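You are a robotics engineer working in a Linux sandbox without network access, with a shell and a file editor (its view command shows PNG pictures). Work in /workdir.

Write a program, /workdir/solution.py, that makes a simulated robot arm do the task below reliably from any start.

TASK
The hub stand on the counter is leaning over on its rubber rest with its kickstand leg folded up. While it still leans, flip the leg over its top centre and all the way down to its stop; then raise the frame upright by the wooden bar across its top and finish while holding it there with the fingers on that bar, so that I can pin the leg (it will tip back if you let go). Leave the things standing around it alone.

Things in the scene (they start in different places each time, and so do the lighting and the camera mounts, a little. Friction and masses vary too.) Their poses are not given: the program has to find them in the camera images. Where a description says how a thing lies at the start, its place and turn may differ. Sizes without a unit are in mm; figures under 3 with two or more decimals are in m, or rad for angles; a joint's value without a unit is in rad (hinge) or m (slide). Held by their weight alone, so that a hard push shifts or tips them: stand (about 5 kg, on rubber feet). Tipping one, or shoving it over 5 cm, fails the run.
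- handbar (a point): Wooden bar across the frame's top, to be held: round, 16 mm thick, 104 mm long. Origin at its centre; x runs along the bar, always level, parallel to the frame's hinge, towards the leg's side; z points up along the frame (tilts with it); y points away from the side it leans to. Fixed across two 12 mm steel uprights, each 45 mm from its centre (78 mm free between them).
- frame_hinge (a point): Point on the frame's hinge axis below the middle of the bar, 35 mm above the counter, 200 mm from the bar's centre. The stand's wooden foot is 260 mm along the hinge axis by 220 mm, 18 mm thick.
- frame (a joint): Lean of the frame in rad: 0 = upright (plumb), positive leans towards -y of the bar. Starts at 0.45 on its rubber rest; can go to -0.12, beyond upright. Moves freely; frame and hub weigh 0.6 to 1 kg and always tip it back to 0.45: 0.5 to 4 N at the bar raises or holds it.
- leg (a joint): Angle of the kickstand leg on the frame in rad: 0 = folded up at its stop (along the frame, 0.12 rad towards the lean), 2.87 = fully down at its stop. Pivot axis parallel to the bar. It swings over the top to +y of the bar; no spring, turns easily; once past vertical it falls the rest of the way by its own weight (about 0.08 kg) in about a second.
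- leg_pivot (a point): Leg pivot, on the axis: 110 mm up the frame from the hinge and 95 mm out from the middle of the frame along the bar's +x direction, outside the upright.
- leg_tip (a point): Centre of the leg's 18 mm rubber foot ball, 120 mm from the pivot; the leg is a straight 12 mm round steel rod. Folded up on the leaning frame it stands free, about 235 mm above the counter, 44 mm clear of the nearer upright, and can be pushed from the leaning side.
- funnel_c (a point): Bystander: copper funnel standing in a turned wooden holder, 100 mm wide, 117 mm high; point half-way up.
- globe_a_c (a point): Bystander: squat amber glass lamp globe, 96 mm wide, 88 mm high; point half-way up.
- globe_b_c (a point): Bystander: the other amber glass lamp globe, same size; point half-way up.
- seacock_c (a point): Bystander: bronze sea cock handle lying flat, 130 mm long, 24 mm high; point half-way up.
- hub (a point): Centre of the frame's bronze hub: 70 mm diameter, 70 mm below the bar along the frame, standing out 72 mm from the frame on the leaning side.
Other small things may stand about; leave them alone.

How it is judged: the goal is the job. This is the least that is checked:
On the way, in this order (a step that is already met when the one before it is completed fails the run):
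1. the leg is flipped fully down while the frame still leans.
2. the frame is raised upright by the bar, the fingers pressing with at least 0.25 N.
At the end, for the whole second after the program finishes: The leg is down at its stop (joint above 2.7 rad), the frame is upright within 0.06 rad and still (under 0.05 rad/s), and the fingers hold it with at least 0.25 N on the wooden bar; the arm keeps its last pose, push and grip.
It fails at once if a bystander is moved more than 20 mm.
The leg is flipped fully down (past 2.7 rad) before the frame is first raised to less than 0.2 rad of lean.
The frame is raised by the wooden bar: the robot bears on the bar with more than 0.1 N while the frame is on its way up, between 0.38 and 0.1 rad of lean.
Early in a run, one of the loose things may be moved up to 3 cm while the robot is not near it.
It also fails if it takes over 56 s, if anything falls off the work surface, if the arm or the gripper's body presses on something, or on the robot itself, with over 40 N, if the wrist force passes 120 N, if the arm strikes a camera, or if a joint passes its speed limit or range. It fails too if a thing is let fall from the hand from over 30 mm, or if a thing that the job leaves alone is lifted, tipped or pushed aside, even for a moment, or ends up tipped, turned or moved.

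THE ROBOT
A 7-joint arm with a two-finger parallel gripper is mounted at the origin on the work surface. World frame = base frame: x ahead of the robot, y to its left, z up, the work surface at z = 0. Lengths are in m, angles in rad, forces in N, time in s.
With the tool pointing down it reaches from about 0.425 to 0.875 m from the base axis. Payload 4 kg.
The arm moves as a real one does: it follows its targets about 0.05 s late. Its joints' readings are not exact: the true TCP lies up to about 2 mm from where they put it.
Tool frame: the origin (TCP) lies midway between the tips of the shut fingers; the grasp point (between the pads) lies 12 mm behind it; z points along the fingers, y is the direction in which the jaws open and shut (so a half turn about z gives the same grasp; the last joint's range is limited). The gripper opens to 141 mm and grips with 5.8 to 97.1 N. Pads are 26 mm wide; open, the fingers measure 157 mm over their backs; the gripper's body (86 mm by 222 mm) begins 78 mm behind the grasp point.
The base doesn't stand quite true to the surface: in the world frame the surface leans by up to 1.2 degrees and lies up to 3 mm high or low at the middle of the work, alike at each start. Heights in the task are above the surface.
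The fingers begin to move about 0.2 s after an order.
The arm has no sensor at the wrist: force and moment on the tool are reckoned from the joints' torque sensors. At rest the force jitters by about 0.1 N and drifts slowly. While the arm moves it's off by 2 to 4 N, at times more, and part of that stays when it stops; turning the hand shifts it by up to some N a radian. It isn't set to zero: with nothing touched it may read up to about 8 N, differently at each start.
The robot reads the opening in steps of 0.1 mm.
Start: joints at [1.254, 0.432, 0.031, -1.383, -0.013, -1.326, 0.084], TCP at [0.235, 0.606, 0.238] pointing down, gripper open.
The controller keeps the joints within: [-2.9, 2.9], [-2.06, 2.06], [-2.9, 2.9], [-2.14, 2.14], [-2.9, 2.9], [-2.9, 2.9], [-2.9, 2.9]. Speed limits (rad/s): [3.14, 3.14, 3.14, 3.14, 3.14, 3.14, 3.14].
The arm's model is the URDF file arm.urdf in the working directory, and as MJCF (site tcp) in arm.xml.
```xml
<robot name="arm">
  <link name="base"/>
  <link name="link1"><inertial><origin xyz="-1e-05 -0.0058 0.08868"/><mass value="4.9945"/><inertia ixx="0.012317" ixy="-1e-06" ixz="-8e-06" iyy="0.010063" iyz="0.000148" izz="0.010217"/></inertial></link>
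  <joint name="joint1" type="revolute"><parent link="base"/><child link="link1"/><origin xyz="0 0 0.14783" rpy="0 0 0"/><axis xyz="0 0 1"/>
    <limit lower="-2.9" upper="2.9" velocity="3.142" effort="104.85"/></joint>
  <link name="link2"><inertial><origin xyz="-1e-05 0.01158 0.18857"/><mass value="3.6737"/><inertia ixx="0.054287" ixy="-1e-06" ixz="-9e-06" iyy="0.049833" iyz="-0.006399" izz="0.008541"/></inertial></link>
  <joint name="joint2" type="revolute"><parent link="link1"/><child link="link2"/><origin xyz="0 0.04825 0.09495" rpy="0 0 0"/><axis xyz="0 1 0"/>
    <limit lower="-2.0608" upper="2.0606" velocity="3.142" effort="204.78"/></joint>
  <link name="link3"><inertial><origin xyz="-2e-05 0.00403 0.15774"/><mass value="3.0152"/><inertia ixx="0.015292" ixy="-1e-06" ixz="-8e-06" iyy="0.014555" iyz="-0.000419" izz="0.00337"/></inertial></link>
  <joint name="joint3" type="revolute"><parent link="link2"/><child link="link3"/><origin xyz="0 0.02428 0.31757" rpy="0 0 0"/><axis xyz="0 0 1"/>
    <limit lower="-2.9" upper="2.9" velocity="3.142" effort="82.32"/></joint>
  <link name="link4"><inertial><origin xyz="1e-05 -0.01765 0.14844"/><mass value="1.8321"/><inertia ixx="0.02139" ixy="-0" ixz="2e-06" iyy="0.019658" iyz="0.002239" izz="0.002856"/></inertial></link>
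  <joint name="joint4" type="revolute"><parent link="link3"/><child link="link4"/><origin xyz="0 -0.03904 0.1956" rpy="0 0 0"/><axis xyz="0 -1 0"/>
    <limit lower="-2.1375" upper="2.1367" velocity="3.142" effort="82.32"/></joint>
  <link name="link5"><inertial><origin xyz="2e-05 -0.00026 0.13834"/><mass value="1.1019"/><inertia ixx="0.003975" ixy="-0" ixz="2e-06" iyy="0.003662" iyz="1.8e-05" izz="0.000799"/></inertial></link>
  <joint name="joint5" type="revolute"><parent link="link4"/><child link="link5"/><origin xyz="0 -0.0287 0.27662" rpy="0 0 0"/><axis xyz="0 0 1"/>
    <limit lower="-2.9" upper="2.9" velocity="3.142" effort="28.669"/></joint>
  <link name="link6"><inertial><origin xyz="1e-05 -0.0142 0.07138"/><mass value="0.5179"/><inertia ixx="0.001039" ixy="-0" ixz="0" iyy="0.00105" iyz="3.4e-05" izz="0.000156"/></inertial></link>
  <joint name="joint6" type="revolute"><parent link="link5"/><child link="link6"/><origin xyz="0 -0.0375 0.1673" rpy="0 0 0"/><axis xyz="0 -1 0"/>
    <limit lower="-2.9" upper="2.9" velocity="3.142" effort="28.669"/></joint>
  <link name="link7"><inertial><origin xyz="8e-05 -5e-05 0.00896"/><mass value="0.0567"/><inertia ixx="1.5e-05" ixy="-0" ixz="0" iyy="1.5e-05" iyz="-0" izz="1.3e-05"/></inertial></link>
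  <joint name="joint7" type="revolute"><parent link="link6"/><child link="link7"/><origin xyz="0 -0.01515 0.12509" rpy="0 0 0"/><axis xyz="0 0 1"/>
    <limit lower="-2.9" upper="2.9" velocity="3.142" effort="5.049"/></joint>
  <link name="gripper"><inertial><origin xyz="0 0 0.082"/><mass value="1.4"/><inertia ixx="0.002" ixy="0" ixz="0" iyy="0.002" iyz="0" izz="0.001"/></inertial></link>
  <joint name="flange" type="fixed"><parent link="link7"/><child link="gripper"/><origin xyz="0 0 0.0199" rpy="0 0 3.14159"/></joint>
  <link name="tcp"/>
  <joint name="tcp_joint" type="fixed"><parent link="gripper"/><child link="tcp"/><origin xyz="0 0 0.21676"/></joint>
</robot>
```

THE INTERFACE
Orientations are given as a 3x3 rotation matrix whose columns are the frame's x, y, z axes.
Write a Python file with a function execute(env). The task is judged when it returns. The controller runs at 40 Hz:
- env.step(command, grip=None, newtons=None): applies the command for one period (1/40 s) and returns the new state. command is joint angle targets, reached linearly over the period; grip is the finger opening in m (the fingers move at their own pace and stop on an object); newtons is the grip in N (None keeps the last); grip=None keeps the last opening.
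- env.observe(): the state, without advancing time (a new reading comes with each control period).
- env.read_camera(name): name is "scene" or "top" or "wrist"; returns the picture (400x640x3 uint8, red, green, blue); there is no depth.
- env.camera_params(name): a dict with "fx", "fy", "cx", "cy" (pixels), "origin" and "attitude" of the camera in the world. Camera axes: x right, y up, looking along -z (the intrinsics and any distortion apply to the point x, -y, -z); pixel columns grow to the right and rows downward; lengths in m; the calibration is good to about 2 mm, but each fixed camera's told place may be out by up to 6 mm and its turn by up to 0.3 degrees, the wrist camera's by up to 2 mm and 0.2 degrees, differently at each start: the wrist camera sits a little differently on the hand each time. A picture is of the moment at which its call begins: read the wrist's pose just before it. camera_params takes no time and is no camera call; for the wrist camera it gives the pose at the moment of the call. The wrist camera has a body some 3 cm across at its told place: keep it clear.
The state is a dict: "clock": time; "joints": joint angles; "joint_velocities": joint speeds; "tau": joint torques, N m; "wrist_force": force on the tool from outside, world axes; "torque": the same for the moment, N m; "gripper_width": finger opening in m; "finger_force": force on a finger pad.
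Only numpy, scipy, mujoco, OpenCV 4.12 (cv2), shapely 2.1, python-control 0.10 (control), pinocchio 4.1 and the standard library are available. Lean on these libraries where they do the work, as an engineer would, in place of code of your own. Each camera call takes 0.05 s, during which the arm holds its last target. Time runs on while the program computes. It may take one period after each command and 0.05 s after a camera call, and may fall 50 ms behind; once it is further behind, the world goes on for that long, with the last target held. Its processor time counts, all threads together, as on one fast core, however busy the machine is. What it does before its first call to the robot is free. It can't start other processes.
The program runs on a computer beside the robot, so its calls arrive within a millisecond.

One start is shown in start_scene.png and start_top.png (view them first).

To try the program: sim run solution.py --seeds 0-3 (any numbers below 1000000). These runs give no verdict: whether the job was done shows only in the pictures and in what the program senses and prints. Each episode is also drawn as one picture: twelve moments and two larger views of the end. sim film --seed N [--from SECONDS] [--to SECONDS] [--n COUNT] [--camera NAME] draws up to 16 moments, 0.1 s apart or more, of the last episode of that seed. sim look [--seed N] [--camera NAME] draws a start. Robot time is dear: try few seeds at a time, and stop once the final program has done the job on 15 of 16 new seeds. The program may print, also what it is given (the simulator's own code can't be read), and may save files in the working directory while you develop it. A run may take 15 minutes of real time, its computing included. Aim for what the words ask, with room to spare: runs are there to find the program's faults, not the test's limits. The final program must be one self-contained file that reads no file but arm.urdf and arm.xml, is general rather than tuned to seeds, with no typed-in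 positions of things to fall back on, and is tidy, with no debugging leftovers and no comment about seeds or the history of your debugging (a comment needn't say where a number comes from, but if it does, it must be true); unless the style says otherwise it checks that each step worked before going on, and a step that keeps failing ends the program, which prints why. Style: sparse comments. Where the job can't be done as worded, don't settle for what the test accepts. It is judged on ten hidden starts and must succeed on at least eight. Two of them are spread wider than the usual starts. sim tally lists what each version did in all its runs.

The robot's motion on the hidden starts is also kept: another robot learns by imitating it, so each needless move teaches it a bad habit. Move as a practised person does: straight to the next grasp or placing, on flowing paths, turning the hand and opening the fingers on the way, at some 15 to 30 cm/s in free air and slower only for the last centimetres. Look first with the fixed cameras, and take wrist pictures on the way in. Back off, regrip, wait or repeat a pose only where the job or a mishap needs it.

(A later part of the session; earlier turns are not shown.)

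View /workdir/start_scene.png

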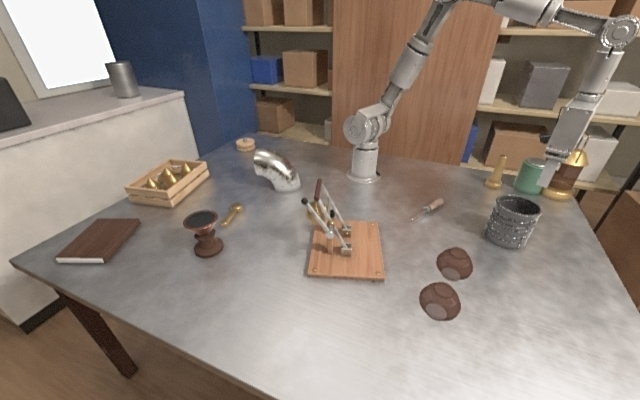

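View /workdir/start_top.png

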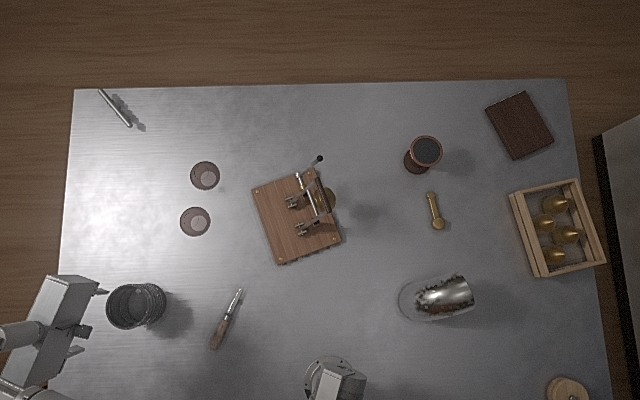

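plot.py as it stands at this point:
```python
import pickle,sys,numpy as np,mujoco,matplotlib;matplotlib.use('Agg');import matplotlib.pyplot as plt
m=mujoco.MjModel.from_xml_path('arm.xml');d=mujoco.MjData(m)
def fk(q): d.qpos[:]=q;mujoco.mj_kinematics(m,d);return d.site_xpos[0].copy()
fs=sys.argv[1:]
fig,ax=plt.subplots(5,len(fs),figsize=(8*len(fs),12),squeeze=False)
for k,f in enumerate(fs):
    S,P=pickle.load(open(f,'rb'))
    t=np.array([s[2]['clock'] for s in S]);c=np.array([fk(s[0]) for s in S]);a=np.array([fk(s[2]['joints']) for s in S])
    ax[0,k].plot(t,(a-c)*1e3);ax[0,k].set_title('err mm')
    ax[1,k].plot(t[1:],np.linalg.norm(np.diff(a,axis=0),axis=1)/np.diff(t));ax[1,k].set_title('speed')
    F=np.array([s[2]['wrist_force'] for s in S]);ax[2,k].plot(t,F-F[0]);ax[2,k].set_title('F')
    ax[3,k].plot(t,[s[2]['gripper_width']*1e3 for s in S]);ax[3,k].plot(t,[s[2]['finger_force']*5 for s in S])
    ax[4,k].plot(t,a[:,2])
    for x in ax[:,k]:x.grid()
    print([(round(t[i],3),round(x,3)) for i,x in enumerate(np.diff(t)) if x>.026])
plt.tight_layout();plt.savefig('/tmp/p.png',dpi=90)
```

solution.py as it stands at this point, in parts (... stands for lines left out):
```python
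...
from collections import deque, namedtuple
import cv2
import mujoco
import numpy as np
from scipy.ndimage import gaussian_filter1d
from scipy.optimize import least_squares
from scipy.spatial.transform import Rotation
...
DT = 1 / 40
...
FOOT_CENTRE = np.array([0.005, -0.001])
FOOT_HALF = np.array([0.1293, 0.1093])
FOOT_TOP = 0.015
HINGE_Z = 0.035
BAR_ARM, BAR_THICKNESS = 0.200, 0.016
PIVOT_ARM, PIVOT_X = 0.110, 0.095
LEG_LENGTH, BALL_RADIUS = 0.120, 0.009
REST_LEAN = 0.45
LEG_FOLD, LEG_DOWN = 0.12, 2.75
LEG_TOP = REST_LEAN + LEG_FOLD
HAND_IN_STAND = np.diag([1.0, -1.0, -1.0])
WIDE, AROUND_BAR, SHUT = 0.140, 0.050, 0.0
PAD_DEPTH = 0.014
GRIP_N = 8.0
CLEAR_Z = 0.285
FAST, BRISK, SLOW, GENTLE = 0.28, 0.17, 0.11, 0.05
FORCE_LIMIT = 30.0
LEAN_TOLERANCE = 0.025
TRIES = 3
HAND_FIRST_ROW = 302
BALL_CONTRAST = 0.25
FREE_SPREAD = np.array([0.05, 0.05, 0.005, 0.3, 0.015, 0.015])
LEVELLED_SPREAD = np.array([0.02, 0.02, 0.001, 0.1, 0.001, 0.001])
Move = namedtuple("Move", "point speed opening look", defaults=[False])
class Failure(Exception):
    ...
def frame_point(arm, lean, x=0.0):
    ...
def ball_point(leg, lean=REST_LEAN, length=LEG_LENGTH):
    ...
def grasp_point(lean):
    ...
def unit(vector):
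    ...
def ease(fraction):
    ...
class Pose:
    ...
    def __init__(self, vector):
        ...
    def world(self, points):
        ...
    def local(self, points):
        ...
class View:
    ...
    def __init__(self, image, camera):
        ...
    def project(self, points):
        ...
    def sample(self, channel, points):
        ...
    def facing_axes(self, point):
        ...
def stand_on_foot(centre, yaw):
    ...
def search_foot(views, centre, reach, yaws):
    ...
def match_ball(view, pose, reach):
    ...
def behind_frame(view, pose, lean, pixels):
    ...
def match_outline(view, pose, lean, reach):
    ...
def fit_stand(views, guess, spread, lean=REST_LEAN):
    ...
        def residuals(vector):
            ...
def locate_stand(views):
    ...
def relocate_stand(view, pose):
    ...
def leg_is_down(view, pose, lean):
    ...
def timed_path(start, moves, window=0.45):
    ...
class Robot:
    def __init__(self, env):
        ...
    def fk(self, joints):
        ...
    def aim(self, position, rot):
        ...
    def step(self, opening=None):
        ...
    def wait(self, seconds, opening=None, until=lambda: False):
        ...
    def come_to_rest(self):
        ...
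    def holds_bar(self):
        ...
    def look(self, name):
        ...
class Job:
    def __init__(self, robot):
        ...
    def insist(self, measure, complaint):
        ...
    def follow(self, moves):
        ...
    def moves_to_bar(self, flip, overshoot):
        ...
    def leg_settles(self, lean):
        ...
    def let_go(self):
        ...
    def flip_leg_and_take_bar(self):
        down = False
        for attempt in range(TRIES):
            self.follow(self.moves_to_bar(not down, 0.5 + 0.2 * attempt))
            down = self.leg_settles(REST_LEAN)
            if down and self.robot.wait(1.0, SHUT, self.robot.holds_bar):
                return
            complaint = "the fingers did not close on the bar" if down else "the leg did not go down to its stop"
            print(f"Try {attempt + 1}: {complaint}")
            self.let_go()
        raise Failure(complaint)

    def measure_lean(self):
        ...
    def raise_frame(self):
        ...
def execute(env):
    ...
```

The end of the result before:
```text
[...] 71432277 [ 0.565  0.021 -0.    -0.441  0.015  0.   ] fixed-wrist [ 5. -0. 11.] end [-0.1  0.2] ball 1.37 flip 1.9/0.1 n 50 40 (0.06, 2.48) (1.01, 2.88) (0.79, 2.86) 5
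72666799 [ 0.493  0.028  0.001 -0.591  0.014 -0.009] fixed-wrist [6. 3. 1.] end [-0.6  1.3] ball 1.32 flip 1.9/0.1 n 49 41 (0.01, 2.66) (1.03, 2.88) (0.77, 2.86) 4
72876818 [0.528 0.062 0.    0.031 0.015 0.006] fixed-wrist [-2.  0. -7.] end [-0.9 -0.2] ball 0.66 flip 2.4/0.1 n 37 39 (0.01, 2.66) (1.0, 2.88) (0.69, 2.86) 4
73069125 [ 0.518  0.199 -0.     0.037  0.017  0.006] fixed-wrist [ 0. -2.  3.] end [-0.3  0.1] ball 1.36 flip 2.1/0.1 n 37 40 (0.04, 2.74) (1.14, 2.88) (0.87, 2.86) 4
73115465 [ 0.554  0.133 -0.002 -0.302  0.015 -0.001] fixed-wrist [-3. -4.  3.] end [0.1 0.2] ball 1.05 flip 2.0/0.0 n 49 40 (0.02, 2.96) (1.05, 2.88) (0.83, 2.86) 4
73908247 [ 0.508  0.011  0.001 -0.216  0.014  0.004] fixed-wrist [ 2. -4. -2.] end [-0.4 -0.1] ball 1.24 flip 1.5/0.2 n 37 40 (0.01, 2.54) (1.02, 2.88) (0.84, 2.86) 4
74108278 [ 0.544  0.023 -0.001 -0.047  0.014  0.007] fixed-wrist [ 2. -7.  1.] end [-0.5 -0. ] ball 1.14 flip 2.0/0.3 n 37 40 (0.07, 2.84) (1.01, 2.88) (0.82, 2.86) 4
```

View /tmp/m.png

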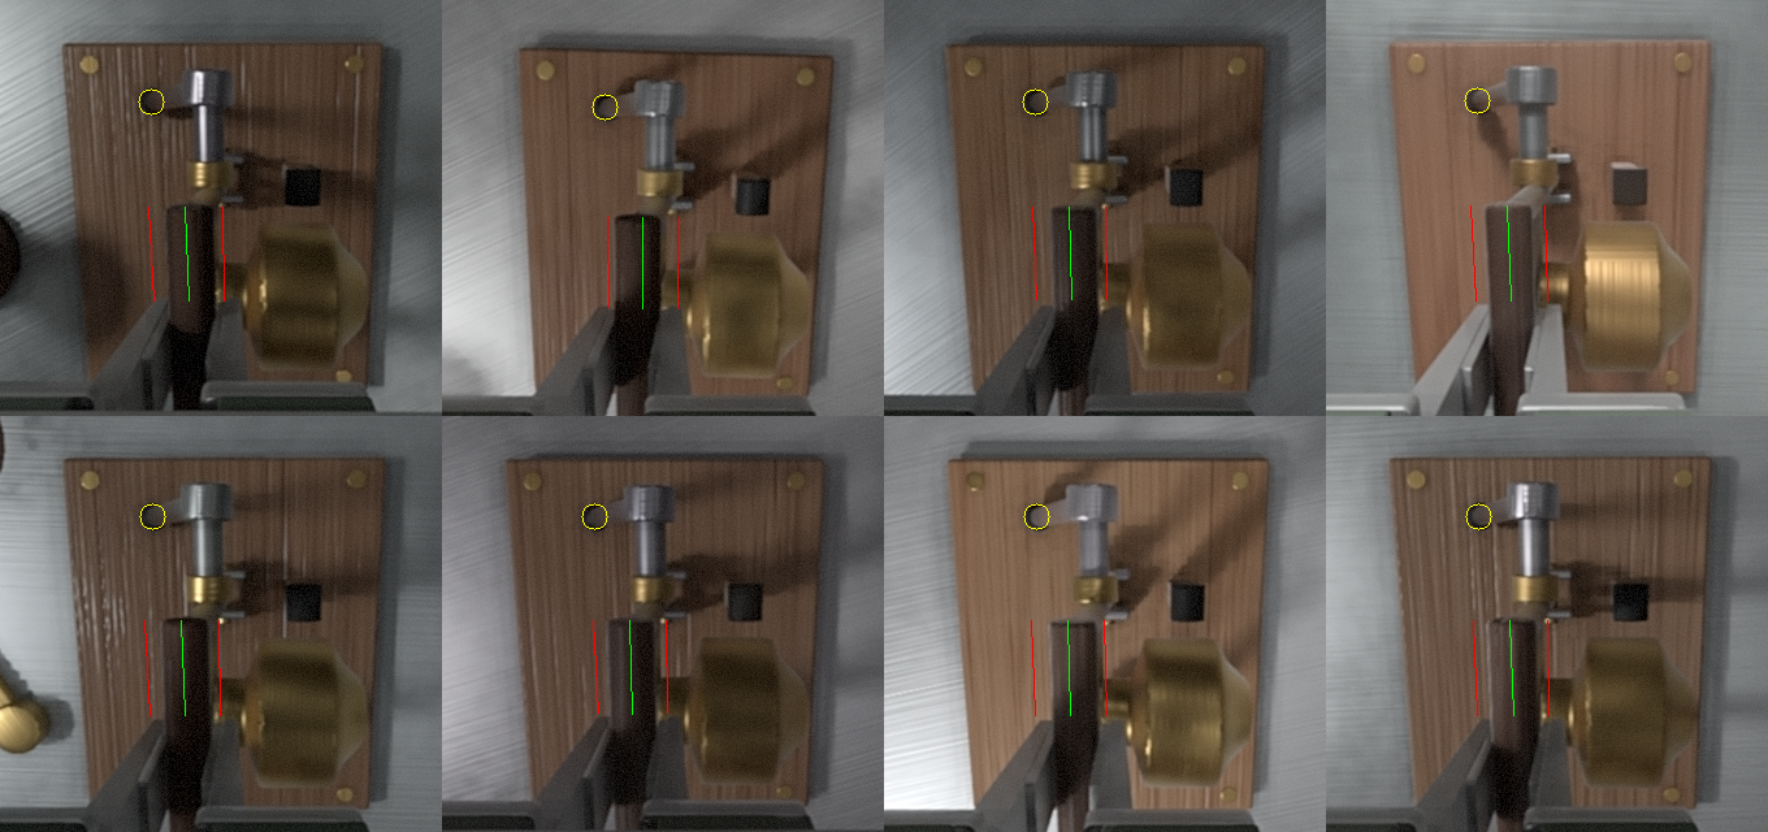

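```bash
cd /workdir; cat > /tmp/k.py <<'E'
import sys;sys.path.insert(0,'.')
from solution import *
import solution as so, itertools
class Env:
    def __init__(s): s.q=np.array([1.254,.432,.031,-1.383,-.013,-1.326,.084]);s.v=0;s.m=0*s.q
    def observe(s): return dict(joints=s.q,wrist_force=np.zeros(3))
    def step(s,q,*a): s.v=max(s.v,abs(q-s.q).max()*40);s.q=q.copy();s.m=np.maximum(s.m,abs(q));return s.observe()
so.relocate_stand=lambda v,p:p
M=0;V=0
for x,y,yaw in itertools.product((.40,.45,.55,.72,.78),(-.2,.05,.3),(-1.1,-.6,0,.6,1.1)):
    e=Env();r=Robot(e);r.look=lambda n:None;j=Job.__new__(Job);j.robot=r;j.pose=Pose([x,y,0,yaw,0,0])
    try:
        j.follow(j.moves_to_bar(True,.5));j.follow([Move(grasp_point(l),SLOW,0) for l in np.linspace(.45,0,10)[1:]]);M=np.maximum(M,e.m);V=max(V,e.v)
    except Failure as f: print(x,y,yaw,f,e.q.round(2))
print(M.round(2),V)
E
python /tmp/k.py
cat solution.py wrap.txt > dev2.py; cat >> dev2.py <<'E'
_ls=locate_stand
def locate_stand(v):
    p=_ls(v);a=p.vector[0]*1e5
    return Pose(p.vector+[.03*np.cos(a),.03*np.sin(a),0,.1,0,0])
E
cat solution.py wrap.txt | sed 's/0.5 + 0.2 \* attempt/(-0.3 if attempt == 0 else 0.5 + 0.2 * attempt)/' > dev3.py
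sim run dev2.py --seeds 8-9 | tee /tmp/out; sim run dev3.py --seeds 10 | tee -a /tmp/out;  python plot.py $(grep -o 'data/r_.*pkl' /tmp/out)
```

View /tmp/p.png

```text
0.72 0.3 0.6 the stand is out of the arm's reach [ 0.42  1.05  0.04 -0.17 -0.04 -1.92 -0.18]
0.72 0.3 1.1 the stand is out of the arm's reach [ 0.48  1.05  0.14 -0.15 -0.13 -1.94 -0.59]
0.78 -0.2 -1.1 the stand is out of the arm's reach [-0.26  1.21 -0.34 -0.01  0.33 -1.92  0.84]
0.78 -0.2 -0.6 the stand is out of the arm's reach [-0.26  1.23 -0.26  0.04  0.27 -1.95  0.35]
0.78 -0.2 0 the stand is out of the arm's reach [-0.19  1.09 -0.18 -0.13  0.17 -1.93 -0.22]
0.78 -0.2 0.6 the stand is out of the arm's reach [-0.11  1.06 -0.08 -0.17  0.08 -1.91 -0.72]
0.78 -0.2 1.1 the stand is out of the arm's reach [-0.08  1.07  0.01 -0.13 -0.01 -1.94 -1.18]
0.78 0.05 0.6 the stand is out of the arm's reach [ 0.14  1.07 -0.01 -0.15  0.01 -1.93 -0.46]
0.78 0.05 1.1 the stand is out of the arm's reach [ 0.2   1.03  0.07 -0.2  -0.07 -1.9  -0.89]
0.78 0.3 -1.1 the stand is out of the arm's reach [ 0.33  1.17 -0.25 -0.09  0.25 -1.89  1.4 ]
0.78 0.3 -0.6 the stand is out of the arm's reach [ 0.33  1.16 -0.17 -0.09  0.16 -1.89  0.92]
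0.78 0.3 0 the stand is out of the arm's reach [ 0.36  1.06 -0.07 -0.16  0.07 -1.92  0.35]
0.78 0.3 0.6 the stand is out of the arm's reach [ 0.46  1.03  0.04 -0.22 -0.03 -1.89 -0.13]
0.78 0.3 1.1 the stand is out of the arm's reach [ 0.52  1.    0.13 -0.27 -0.11 -1.87 -0.55]
[1.35 1.22 0.98 2.09 0.37 1.97 1.87] 1.9403758343939081
seed 8: ran (10.5 s)
  peaks (forces smoothed over 0.04 s; joint_speed as a share of its limit): {'wrist_N': 6.83, 'joint_speed': 0.14}
  printed:
    Leg down, frame held at +0.004 rad: ready for the pin.
    returned at 8.2
    after: max mm/s 0.50 drift mm 0.02 minff 8.0
    clock 9.2 width 0.015708 ff 8.001782521605492
    data/r_67762653.pkl
seed 9: ran (11.32 s)
  peaks (forces smoothed over 0.04 s; joint_speed as a share of its limit): {'wrist_N': 7.19, 'joint_speed': 0.17}
  printed:
    Leg down, frame held at +0.002 rad: ready for the pin.
    returned at 9.025
    after: max mm/s 0.46 drift mm 0.02 minff 8.0
    clock 10.025 width 0.015708 ff 7.999579757452011
    data/r_64956343.pkl
seed 8 drawn, picture: /workdir/pics/film_18_8.png
seed 9 drawn, picture: /workdir/pics/film_18_9.png
2 run
seed 10: ran (17.02 s)
  peaks (forces smoothed over 0.04 s; joint_speed as a share of its limit): {'wrist_N': 8.32, 'joint_speed': 0.18}
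  printed:
    Try 1: the leg did not go down to its stop
    Leg down, frame held at -0.003 rad: ready for the pin.
    returned at 14.725
    after: max mm/s 0.47 drift mm 0.02 minff 8.0
    clock 15.725 width 0.015708 ff 7.998501732945442
    data/r_75469601.pkl
seed 10 drawn, picture: /workdir/pics/film_19_10.png
1 run
[(np.float64(2.35), np.float64(0.075)), (np.float64(6.1), np.float64(0.075)), (np.float64(8.1), np.float64(0.125))]
[(np.float64(2.775), np.float64(0.075)), (np.float64(6.55), np.float64(0.075)), (np.float64(8.925), np.float64(0.125))]
[(np.float64(2.975), np.float64(0.075)), (np.float64(5.55), np.float64(0.075)), (np.float64(6.0), np.float64(0.075)), (np.float64(6.45), np.float64(0.075)), (np.float64(8.675), np.float64(0.075)), (np.float64(12.75), np.float64(0.075)), (np.float64(14.625), np.float64(0.125))]
```

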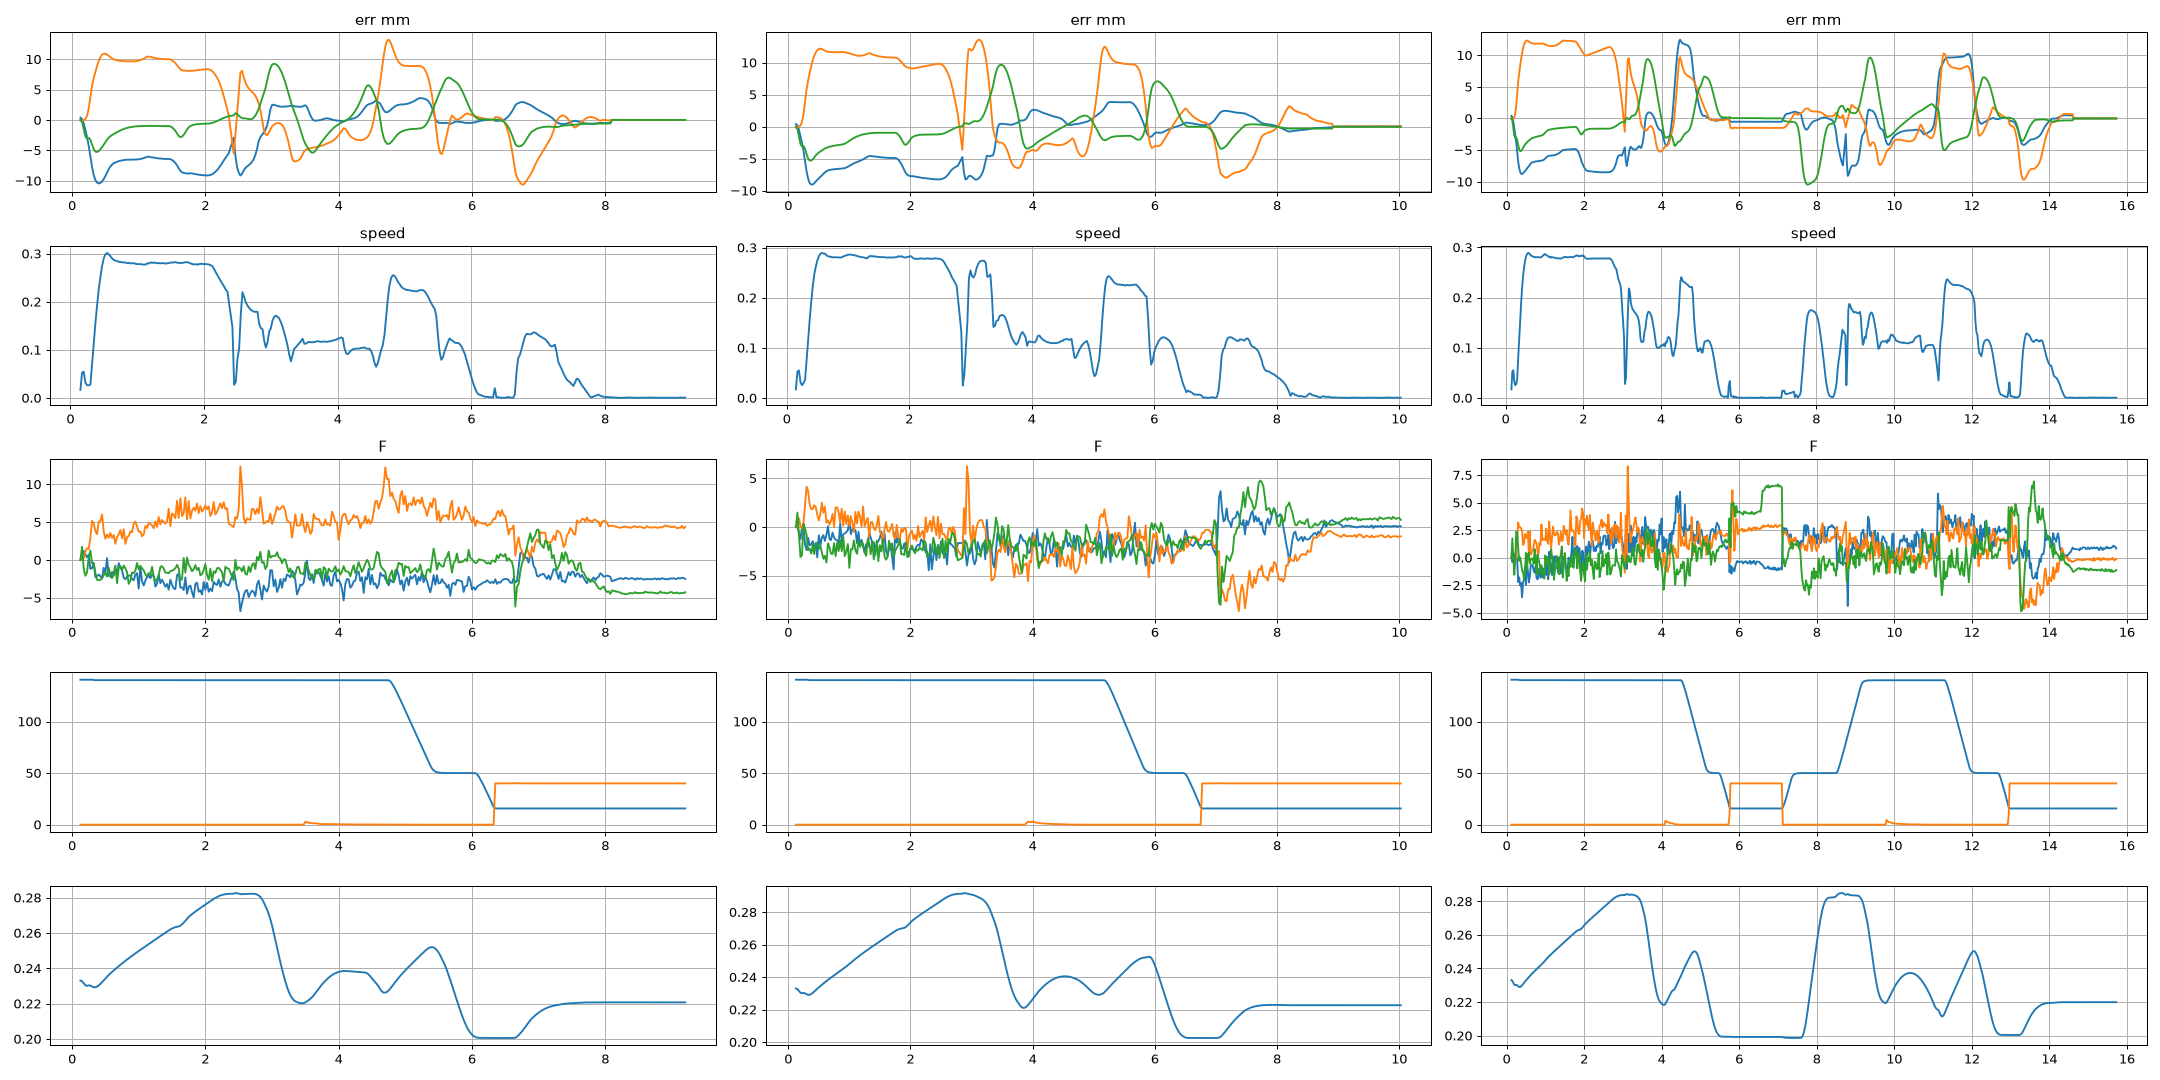

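```bash
cd /workdir; sim film --seed 9 --from 3.2 --to 6.6 --n 12 --camera wrist; cat solution.py
```

```text
picture: /workdir/pics/part_0_9.png
"""Flip the hub stand's leg down, then raise its frame by the bar and hold it upright.

Stand coordinates: origin on the counter under the middle of the hinge, x along the bar
towards the leg, y away from the lean, z up.
"""
from collections import deque, namedtuple

import cv2
import mujoco
import numpy as np
from scipy.ndimage import gaussian_filter1d
from scipy.optimize import least_squares
from scipy.spatial.transform import Rotation

cv2.setNumThreads(1)

DT = 1 / 40

# The foot's outline as it shows in wrist pictures.
FOOT_CENTRE = np.array([0.005, -0.001])
FOOT_HALF = np.array([0.1293, 0.1093])
FOOT_TOP = 0.015

HINGE_Z = 0.035
BAR_ARM, BAR_THICKNESS = 0.200, 0.016
PIVOT_ARM, PIVOT_X = 0.110, 0.095
LEG_LENGTH, BALL_RADIUS = 0.120, 0.009
REST_LEAN = 0.45
LEG_FOLD, LEG_DOWN = 0.12, 2.75
LEG_TOP = REST_LEAN + LEG_FOLD

HAND_IN_STAND = np.diag([1.0, -1.0, -1.0])
WIDE, AROUND_BAR, SHUT = 0.140, 0.050, 0.0
PAD_DEPTH = 0.014
GRIP_N = 8.0
CLEAR_Z = 0.285
FAST, BRISK, SLOW, GENTLE = 0.28, 0.17, 0.11, 0.05
FORCE_LIMIT = 30.0
LEAN_TOLERANCE = 0.025
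TRIES = 3

HAND_FIRST_ROW = 302
BALL_CONTRAST = 0.25
FREE_SPREAD = np.array([0.05, 0.05, 0.005, 0.3, 0.015, 0.015])
LEVELLED_SPREAD = np.array([0.02, 0.02, 0.001, 0.1, 0.001, 0.001])

Move = namedtuple("Move", "point speed opening look", defaults=[False])


class Failure(Exception):
    pass


def frame_point(arm, lean, x=0.0):
    return np.array([x, -arm * np.sin(lean), HINGE_Z + arm * np.cos(lean)])


def ball_point(leg, lean=REST_LEAN, length=LEG_LENGTH):
    tilt = leg - LEG_FOLD - lean
    return frame_point(PIVOT_ARM, lean, PIVOT_X) + length * np.array([0, np.sin(tilt), np.cos(tilt)])


def grasp_point(lean):
    return frame_point(BAR_ARM, lean) - [0, 0, PAD_DEPTH]


def unit(vector):
    return vector / np.linalg.norm(vector, axis=-1, keepdims=True)


def ease(fraction):
    f = np.clip(fraction, 0, 1)
    return f * f * (3 - 2 * f)


class Pose:
    """Stand pose in the world: x, y, z, yaw, pitch, roll."""

    def __init__(self, vector):
        self.vector = np.array(vector, float)
        self.rot = Rotation.from_euler("ZYX", self.vector[3:]).as_matrix()

    def world(self, points):
        return np.asarray(points) @ self.rot.T + self.vector[:3]

    def local(self, points):
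        return (np.asarray(points) - self.vector[:3]) @ self.rot


class View:
    """One picture, as log red/blue (warmth), red minus blue (tint) and log brightness, with its camera."""

    def __init__(self, image, camera):
        self.camera = camera
        red, green, blue = cv2.split(image.astype(np.float32) + 4)
        self.warmth = cv2.log(red / blue)
        self.tint = red - blue
        self.light = cv2.log(cv2.max(red, cv2.max(green, blue)))

    def project(self, points):
        c = self.camera
        q = (points - c["origin"]) @ c["attitude"]
        return np.stack([c["cx"] - c["fx"] * q[..., 0] / q[..., 2],
                         c["cy"] + c["fy"] * q[..., 1] / q[..., 2]], -1)

    def sample(self, channel, points):
        uv = self.project(points).astype(np.float32)
        return cv2.remap(channel, uv, None, cv2.INTER_LINEAR, borderValue=np.nan)

    def facing_axes(self, point):
        ray = unit(point - self.camera["origin"])
        across = unit(np.cross(ray, self.camera["attitude"][:, 1]))
        return np.array([across, np.cross(ray, across)])


def stand_on_foot(centre, yaw):
    return Pose([*Pose([*centre, 0, yaw, 0, 0]).world([*-FOOT_CENTRE, 0]), yaw, 0, 0])


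def search_foot(views, centre, reach, yaws):
    """Best match of the foot's wooden rectangle within reach of centre, or None."""
    cell, half = 0.008, 26
    steps = np.arange(-reach - half * cell, reach + half * cell, cell)
    xs, ys = centre[0] + steps, centre[1] + steps
    grid = np.stack(np.broadcast_arrays(xs[:, None], ys, FOOT_TOP), -1)
    maps = [view.sample(view.warmth, grid) for view in views]
    wood = np.fmin.reduce([np.clip((m - np.nanpercentile(m, 30) - 0.12) / 0.25, 0, 1) for m in maps])
    wood = np.nan_to_num(wood, nan=0.5).astype(np.float32)
    u, v = np.mgrid[-half:half + 1, -half:half + 1] * cell
    matches = []
    for yaw in yaws:
        c, s = np.cos(yaw), np.sin(yaw)
        gap = np.maximum(abs(u * c + v * s) - FOOT_HALF[0], abs(v * c - u * s) - FOOT_HALF[1])
        inside, rim = gap < 0, (gap >= 0) & (gap < 0.03)
        template = (inside / inside.sum() - rim / rim.sum()).astype(np.float32)
        _, score, _, (j, i) = cv2.minMaxLoc(cv2.matchTemplate(wood, template, cv2.TM_CCORR))
        matches.append((score, xs[i + half], ys[j + half], yaw))
    score, x, y, yaw = max(matches)
    return stand_on_foot((x, y), yaw) if score > 0.35 else None


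def match_ball(view, pose, reach):
    """Contrast and pixel of the darkest ball-sized disc near the folded leg's tip."""
    cell, half = 0.0005, 28
    centre = pose.world(ball_point(0))
    n = half + round(reach / cell)
    patch = centre + (np.mgrid[-n:n + 1, -n:n + 1].T * cell) @ view.facing_axes(centre)
    light = view.sample(view.light, patch)
    if np.isnan(light).mean() > 0.5:
        return 0.0, None
    light = np.nan_to_num(light, nan=np.nanmedian(light))
    radius = np.hypot(*np.mgrid[-half:half + 1, -half:half + 1]) * cell
    disc, ring = radius < BALL_RADIUS, (radius >= BALL_RADIUS) & (radius < half * cell)
    template = (ring / ring.sum() - disc / disc.sum()).astype(np.float32)
    _, contrast, _, (j, i) = cv2.minMaxLoc(cv2.matchTemplate(light, template, cv2.TM_CCORR))
    return contrast, view.project(patch[i + half, j + half])


def behind_frame(view, pose, lean, pixels):
    """Which pixels the frame and its hub may cover."""
    out = np.array([0, -np.cos(lean), -np.sin(lean)])
    corners = [frame_point(arm, lean, side * x) + depth * out for side in (-1, 1)
               for arm, x, depth in ((0, 0.055, 0), (0.21, 0.055, -0.01), (0.21, 0.055, 0.01),
                                     (0.165, 0.035, 0.072), (0.095, 0.035, 0.072))]
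    hull = cv2.convexHull(view.project(pose.world(corners)).astype(np.float32))
    return np.array([cv2.pointPolygonTest(hull, pixel, True) > -3 for pixel in pixels.tolist()])


def match_outline(view, pose, lean, reach):
    """Points on the foot's outline, with the pixels they are seen at and the outline's normals there."""
    eye = pose.local(view.camera["origin"])
    points, outward = [], []
    for out in np.array([[1, 0], [-1, 0], [0, 1], [0, -1]]):
        side_shows = (eye[:2] - FOOT_CENTRE - out * FOOT_HALF) @ out > 0
        for along in np.linspace(-0.9, 0.9, 16):
            points.append([*FOOT_CENTRE + (out + along * out[::-1]) * FOOT_HALF, 0.0 if side_shows else FOOT_TOP])
            outward.append([*out, 0])
    points, outward = np.array(points), np.array(outward)
    offsets = np.arange(-reach - 0.006, reach + 0.006, 0.0005)
    lines = pose.world(points[:, None] + offsets[:, None] * outward[:, None])
    warmth = view.sample(view.warmth, lines)
    peak = 12 + np.nan_to_num(gaussian_filter1d(warmth, 3, axis=1, order=1))[:, 12:-12].argmin(1)
    rows = np.arange(len(points))
    pixels = view.project(lines[rows, peak])
    seen = (warmth[rows, peak - 11] - warmth[rows, peak + 11] > 0.2) & ~behind_frame(view, pose, lean, pixels)
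    tangent = unit(view.project(lines[rows, peak] + 0.01 * np.cross(outward, [0, 0, 1]) @ pose.rot.T) - pixels)
    return points[seen], pixels[seen], (tangent[:, ::-1] * [1, -1])[seen]


def fit_stand(views, guess, spread, lean=REST_LEAN):
    """Refine the pose on the foot's outline and the folded leg's ball; None if they do not fit."""
    pose = guess
    for reach in (0.018, 0.008):
        matches = []
        for view in views:
            points, pixels, normals = match_outline(view, pose, lean, reach)
            contrast, pixel = match_ball(view, pose, reach) if lean == REST_LEAN else (0.0, None)
            if contrast > BALL_CONTRAST:
                points = np.vstack([points] + [ball_point(0)] * 8)
                pixels = np.vstack([pixels] + [pixel] * 8)
                normals = np.vstack([normals] + [np.eye(2)] * 4)
            matches.append((view, points, pixels, normals))

        def residuals(vector):
            trial = Pose(vector)
            misses = np.concatenate([((view.project(trial.world(points)) - pixels) * normals).sum(1)
                                     for view, points, pixels, normals in matches])
            # Cauchy loss on the pixel misses only, so that the prior keeps its full weight.
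            return np.r_[(vector - guess.vector) / spread, np.sign(misses) * np.sqrt(np.log1p(misses ** 2))]

        fit = least_squares(residuals, pose.vector, x_scale=0.01, ftol=1e-4, max_nfev=15)
        pose = Pose(fit.x)
    return pose if np.sum(abs(fit.fun[6:]) < 1.2) >= 20 else None


def locate_stand(views):
    foot = search_foot(views, (0.6, 0.0), 0.45, np.radians(np.arange(-90, 90, 6)))
    if foot is None:
        return None
    yaw = foot.vector[3]
    turned = stand_on_foot(foot.world([*FOOT_CENTRE, 0])[:2], yaw - np.copysign(np.pi, yaw))
    guess = max(foot, turned, key=lambda pose: sum(match_ball(view, pose, 0.018)[0] for view in views))
    return fit_stand(views, guess, FREE_SPREAD)


def relocate_stand(view, pose):
    foot = search_foot([view], pose.vector[:2], 0.07, pose.vector[3] + np.linspace(-0.3, 0.3, 9))
    return foot and fit_stand([view], foot, FREE_SPREAD)


def leg_is_down(view, pose, lean):
    """Seen from above, a lowered leg is a grey streak that ends over the wooden foot."""
    turns = np.linspace(-1.2, 1.2, 11)[:, None]
    radii = BALL_RADIUS * np.array([0.3, 0.6, 1.4, 1.7])[:, None, None]
    wood = np.nanmedian(view.sample(view.tint, pose.world(np.mgrid[0.07:0.12:8j, 0.02:0.1:8j, 0:0:1j].T[0])))
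    ends = []
    for leg in np.arange(2.3, 3.05, 0.02):
        ball = pose.world(ball_point(leg, lean))
        axes = view.facing_axes(ball)
        onward = unit(axes @ (ball - pose.world(ball_point(leg, lean, 0))))
        fan = (np.cos(turns) * onward + np.sin(turns) * onward[::-1] * [1, -1]) @ axes
        tint = view.sample(view.tint, ball + radii * fan)
        ends.append((np.nan_to_num((tint[2:].mean() - tint[:2].mean()) / wood), leg))
    contrast, leg = max(ends)
    return contrast > 0.3 and leg > LEG_DOWN


def timed_path(start, moves, window=0.45):
    """One point per period along the moves, ends and corners rounded, and the move each belongs to."""
    points = np.array([start] + [move.point for move in moves])
    lengths = np.linalg.norm(np.diff(points, axis=0), axis=1)
    times = np.r_[0, np.cumsum(lengths / [move.speed for move in moves])]
    kernel = np.hanning(round(window / DT) + 2)[1:-1]
    ticks = np.arange(2 - len(kernel), times[-1] / DT + len(kernel) - 1) * DT
    path = np.stack([np.convolve(np.interp(ticks, times, axis), kernel / kernel.sum(), "valid")
                     for axis in points.T], 1)
    owners = np.searchsorted(times[1:-1], ticks[len(kernel) // 2:][:len(path)])
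    return path, [moves[i] for i in owners]


class Robot:
    def __init__(self, env):
        self.model = mujoco.MjModel.from_xml_path("arm.xml")
        self.data = mujoco.MjData(self.model)
        self.env = env
        self.state = env.observe()
        self.target = np.array(self.state["joints"])
        self.force = np.array(self.state["wrist_force"])
        self.force_zero = self.force.copy()
        self.trail = deque(maxlen=12)

    def fk(self, joints):
        self.data.qpos[:] = joints
        mujoco.mj_kinematics(self.model, self.data)
        mujoco.mj_comPos(self.model, self.data)
        return self.data.site_xpos[0].copy(), self.data.site_xmat[0].reshape(3, 3).copy()

    def aim(self, position, rot):
        joints, jac = self.target.copy(), np.zeros((6, 7))
        for _ in range(4):
            p, r = self.fk(joints)
            error = np.r_[position - p, Rotation.from_matrix(rot @ r.T).as_rotvec()]
            mujoco.mj_jacSite(self.model, self.data, jac[:3], jac[3:], 0)
            joints += jac.T @ np.linalg.solve(jac @ jac.T + 1e-5 * np.eye(6), error)
        if (np.linalg.norm(error) > 0.003 or abs(joints - self.target).max() > 2.8 * DT
                or np.any(abs(joints) > self.model.jnt_range[:, 1] - 0.02)):
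            raise Failure("the stand is out of the arm's reach")
        self.target = joints

    def step(self, opening=None):
        self.state = self.env.step(self.target, opening, GRIP_N)
        self.trail.append(self.fk(self.state["joints"])[0])
        self.force += 0.25 * (self.state["wrist_force"] - self.force)
        if np.linalg.norm(self.force - self.force_zero) > FORCE_LIMIT:
            raise Failure("the hand met an unexpected load")
        # The force reading's offset wanders with the arm's pose.
        self.force_zero += 0.01 * (self.force - self.force_zero)

    def wait(self, seconds, opening=None, until=lambda: False):
        for _ in range(round(seconds / DT)):
            if until():
                break
            self.step(opening)
        return until()

    def come_to_rest(self):
        """Wait until the hand is still, then aim where it is, so that the servos build up no load."""
        if not self.wait(4.0, until=lambda: np.ptp(self.trail, axis=0).max() < 0.0006):
            raise Failure("the frame does not come to rest")
        self.target = np.array(self.state["joints"])
        self.step()

    def holds_bar(self):
        return abs(self.state["gripper_width"] - BAR_THICKNESS) < 0.003 and self.state["finger_force"] > GRIP_N / 2

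    def look(self, name):
        camera = self.env.camera_params(name)
        image = self.env.read_camera(name)
        return View(image[:HAND_FIRST_ROW] if name == "wrist" else image, camera)


class Job:
    def __init__(self, robot):
        self.robot = robot
        self.pose = self.insist(lambda: locate_stand([robot.look("top"), robot.look("scene")]),
                                "the fixed cameras do not show the stand")

    def insist(self, measure, complaint):
        for _ in range(TRIES):
            result = measure()
            if result:
                return result
            self.robot.wait(0.2)
        raise Failure(complaint)

    def follow(self, moves):
        """Run the moves as one path in stand coordinates, easing over to each new sighting of the stand."""
        robot = self.robot
        position, rot = robot.fk(robot.target)
        path, owners = timed_path(self.pose.local(position), moves)
        turn = Rotation.from_matrix(rot @ (self.pose.rot @ HAND_IN_STAND).T).as_rotvec()
        turn_steps = max(sum(move is moves[0] for move in owners), 16)
        shift, sighted = np.zeros(6), None
        for i, (point, move) in enumerate(zip(path, owners)):
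            if move.look and sighted is None:
                before = self.pose
                self.pose = self.insist(lambda: relocate_stand(robot.look("wrist"), before),
                                        "the wrist camera does not show the stand")
                shift, sighted = before.vector - self.pose.vector, i
            pose = Pose(self.pose.vector + shift * (1 - ease((i - (sighted or 0)) * DT / 0.55)))
            unturned = Rotation.from_rotvec(turn * (1 - ease((i + 1) / turn_steps))).as_matrix()
            robot.aim(pose.world(point), unturned @ pose.rot @ HAND_IN_STAND)
            robot.step(move.opening)

    def moves_to_bar(self, flip, overshoot):
        """In over the stand, the leg swept over its top with one pad of the open hand, then on to the bar."""
        to_tcp = np.array([0, WIDE / 2 - BALL_RADIUS, -PAD_DEPTH])
        ready = ball_point(0) + to_tcp - [0, 0.022, 0]
        over = np.array([*ready[:2], CLEAR_Z])
        here = self.pose.local(self.robot.fk(self.robot.target)[0])
        back = unit((here - over) * [1, 1, 0])
        moves = [Move(over + 0.10 * back, FAST, WIDE), Move(over + 0.07 * back, BRISK, WIDE),
                 Move(over, BRISK, WIDE, look=True)]
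        if flip:
            moves.append(Move(ready, BRISK, WIDE))
            moves += [Move(ball_point(leg) + to_tcp, SLOW, WIDE) for leg in np.linspace(0, LEG_TOP + overshoot, 10)]
        grasp = grasp_point(REST_LEAN)
        return moves + [Move(grasp + [0, 0, 0.055], 0.8 * FAST, AROUND_BAR),
                        Move(grasp + [0, 0, 0.004], SLOW, AROUND_BAR), Move(grasp, SLOW, SHUT)]

    def leg_settles(self, lean):
        for _ in range(TRIES):
            if leg_is_down(self.robot.look("wrist"), self.pose, lean):
                return True
            self.robot.wait(0.4)
        return False

    def let_go(self):
        self.robot.wait(0.5, AROUND_BAR)
        self.follow([Move([*grasp_point(REST_LEAN)[:2], CLEAR_Z], BRISK, AROUND_BAR)])

    def flip_leg_and_take_bar(self):
        down = False
        for attempt in range(TRIES):
            self.follow(self.moves_to_bar(not down, 0.5 + 0.2 * attempt))
            down = self.leg_settles(REST_LEAN)
            if down and self.robot.wait(1.0, SHUT, self.robot.holds_bar):
                return
            complaint = "the fingers did not close on the bar" if down else "the leg did not go down to its stop"
            print(f"Try {attempt + 1}: {complaint}")
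            self.let_go()
        raise Failure(complaint)

    def measure_lean(self):
        robot = self.robot
        pose = self.insist(lambda: fit_stand([robot.look("wrist")], self.pose, LEVELLED_SPREAD, lean=0.0),
                           "the wrist camera does not show the stand's foot")
        bar = pose.local(robot.trail[-1])
        return -np.arcsin(bar[1] / BAR_ARM)

    def raise_frame(self):
        start, goal = REST_LEAN, 0.0
        for _ in range(TRIES):
            self.follow([Move(grasp_point(lean), SLOW if abs(lean - goal) > 0.09 else GENTLE, SHUT)
                         for lean in np.linspace(start, goal, 10)[1:]])
            self.robot.come_to_rest()
            if not self.robot.holds_bar():
                raise Failure("the bar slipped from the fingers")
            lean = self.measure_lean()
            if abs(lean) < LEAN_TOLERANCE:
                return lean
            start, goal = goal, np.clip(goal - lean, -0.1, 0.1)
        raise Failure(f"the frame still leans by {lean:.3f} rad")


def execute(env):
    try:
        job = Job(Robot(env))
        job.flip_leg_and_take_bar()
        lean = job.raise_frame()
        if not job.leg_settles(lean):
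            raise Failure("the leg is no longer at its stop")
        print(f"Leg down, frame held at {lean:+.3f} rad: ready for the pin.")
    except Failure as failure:
        print("Stopped:", failure)
```

View /workdir/pics/part_0_9.png

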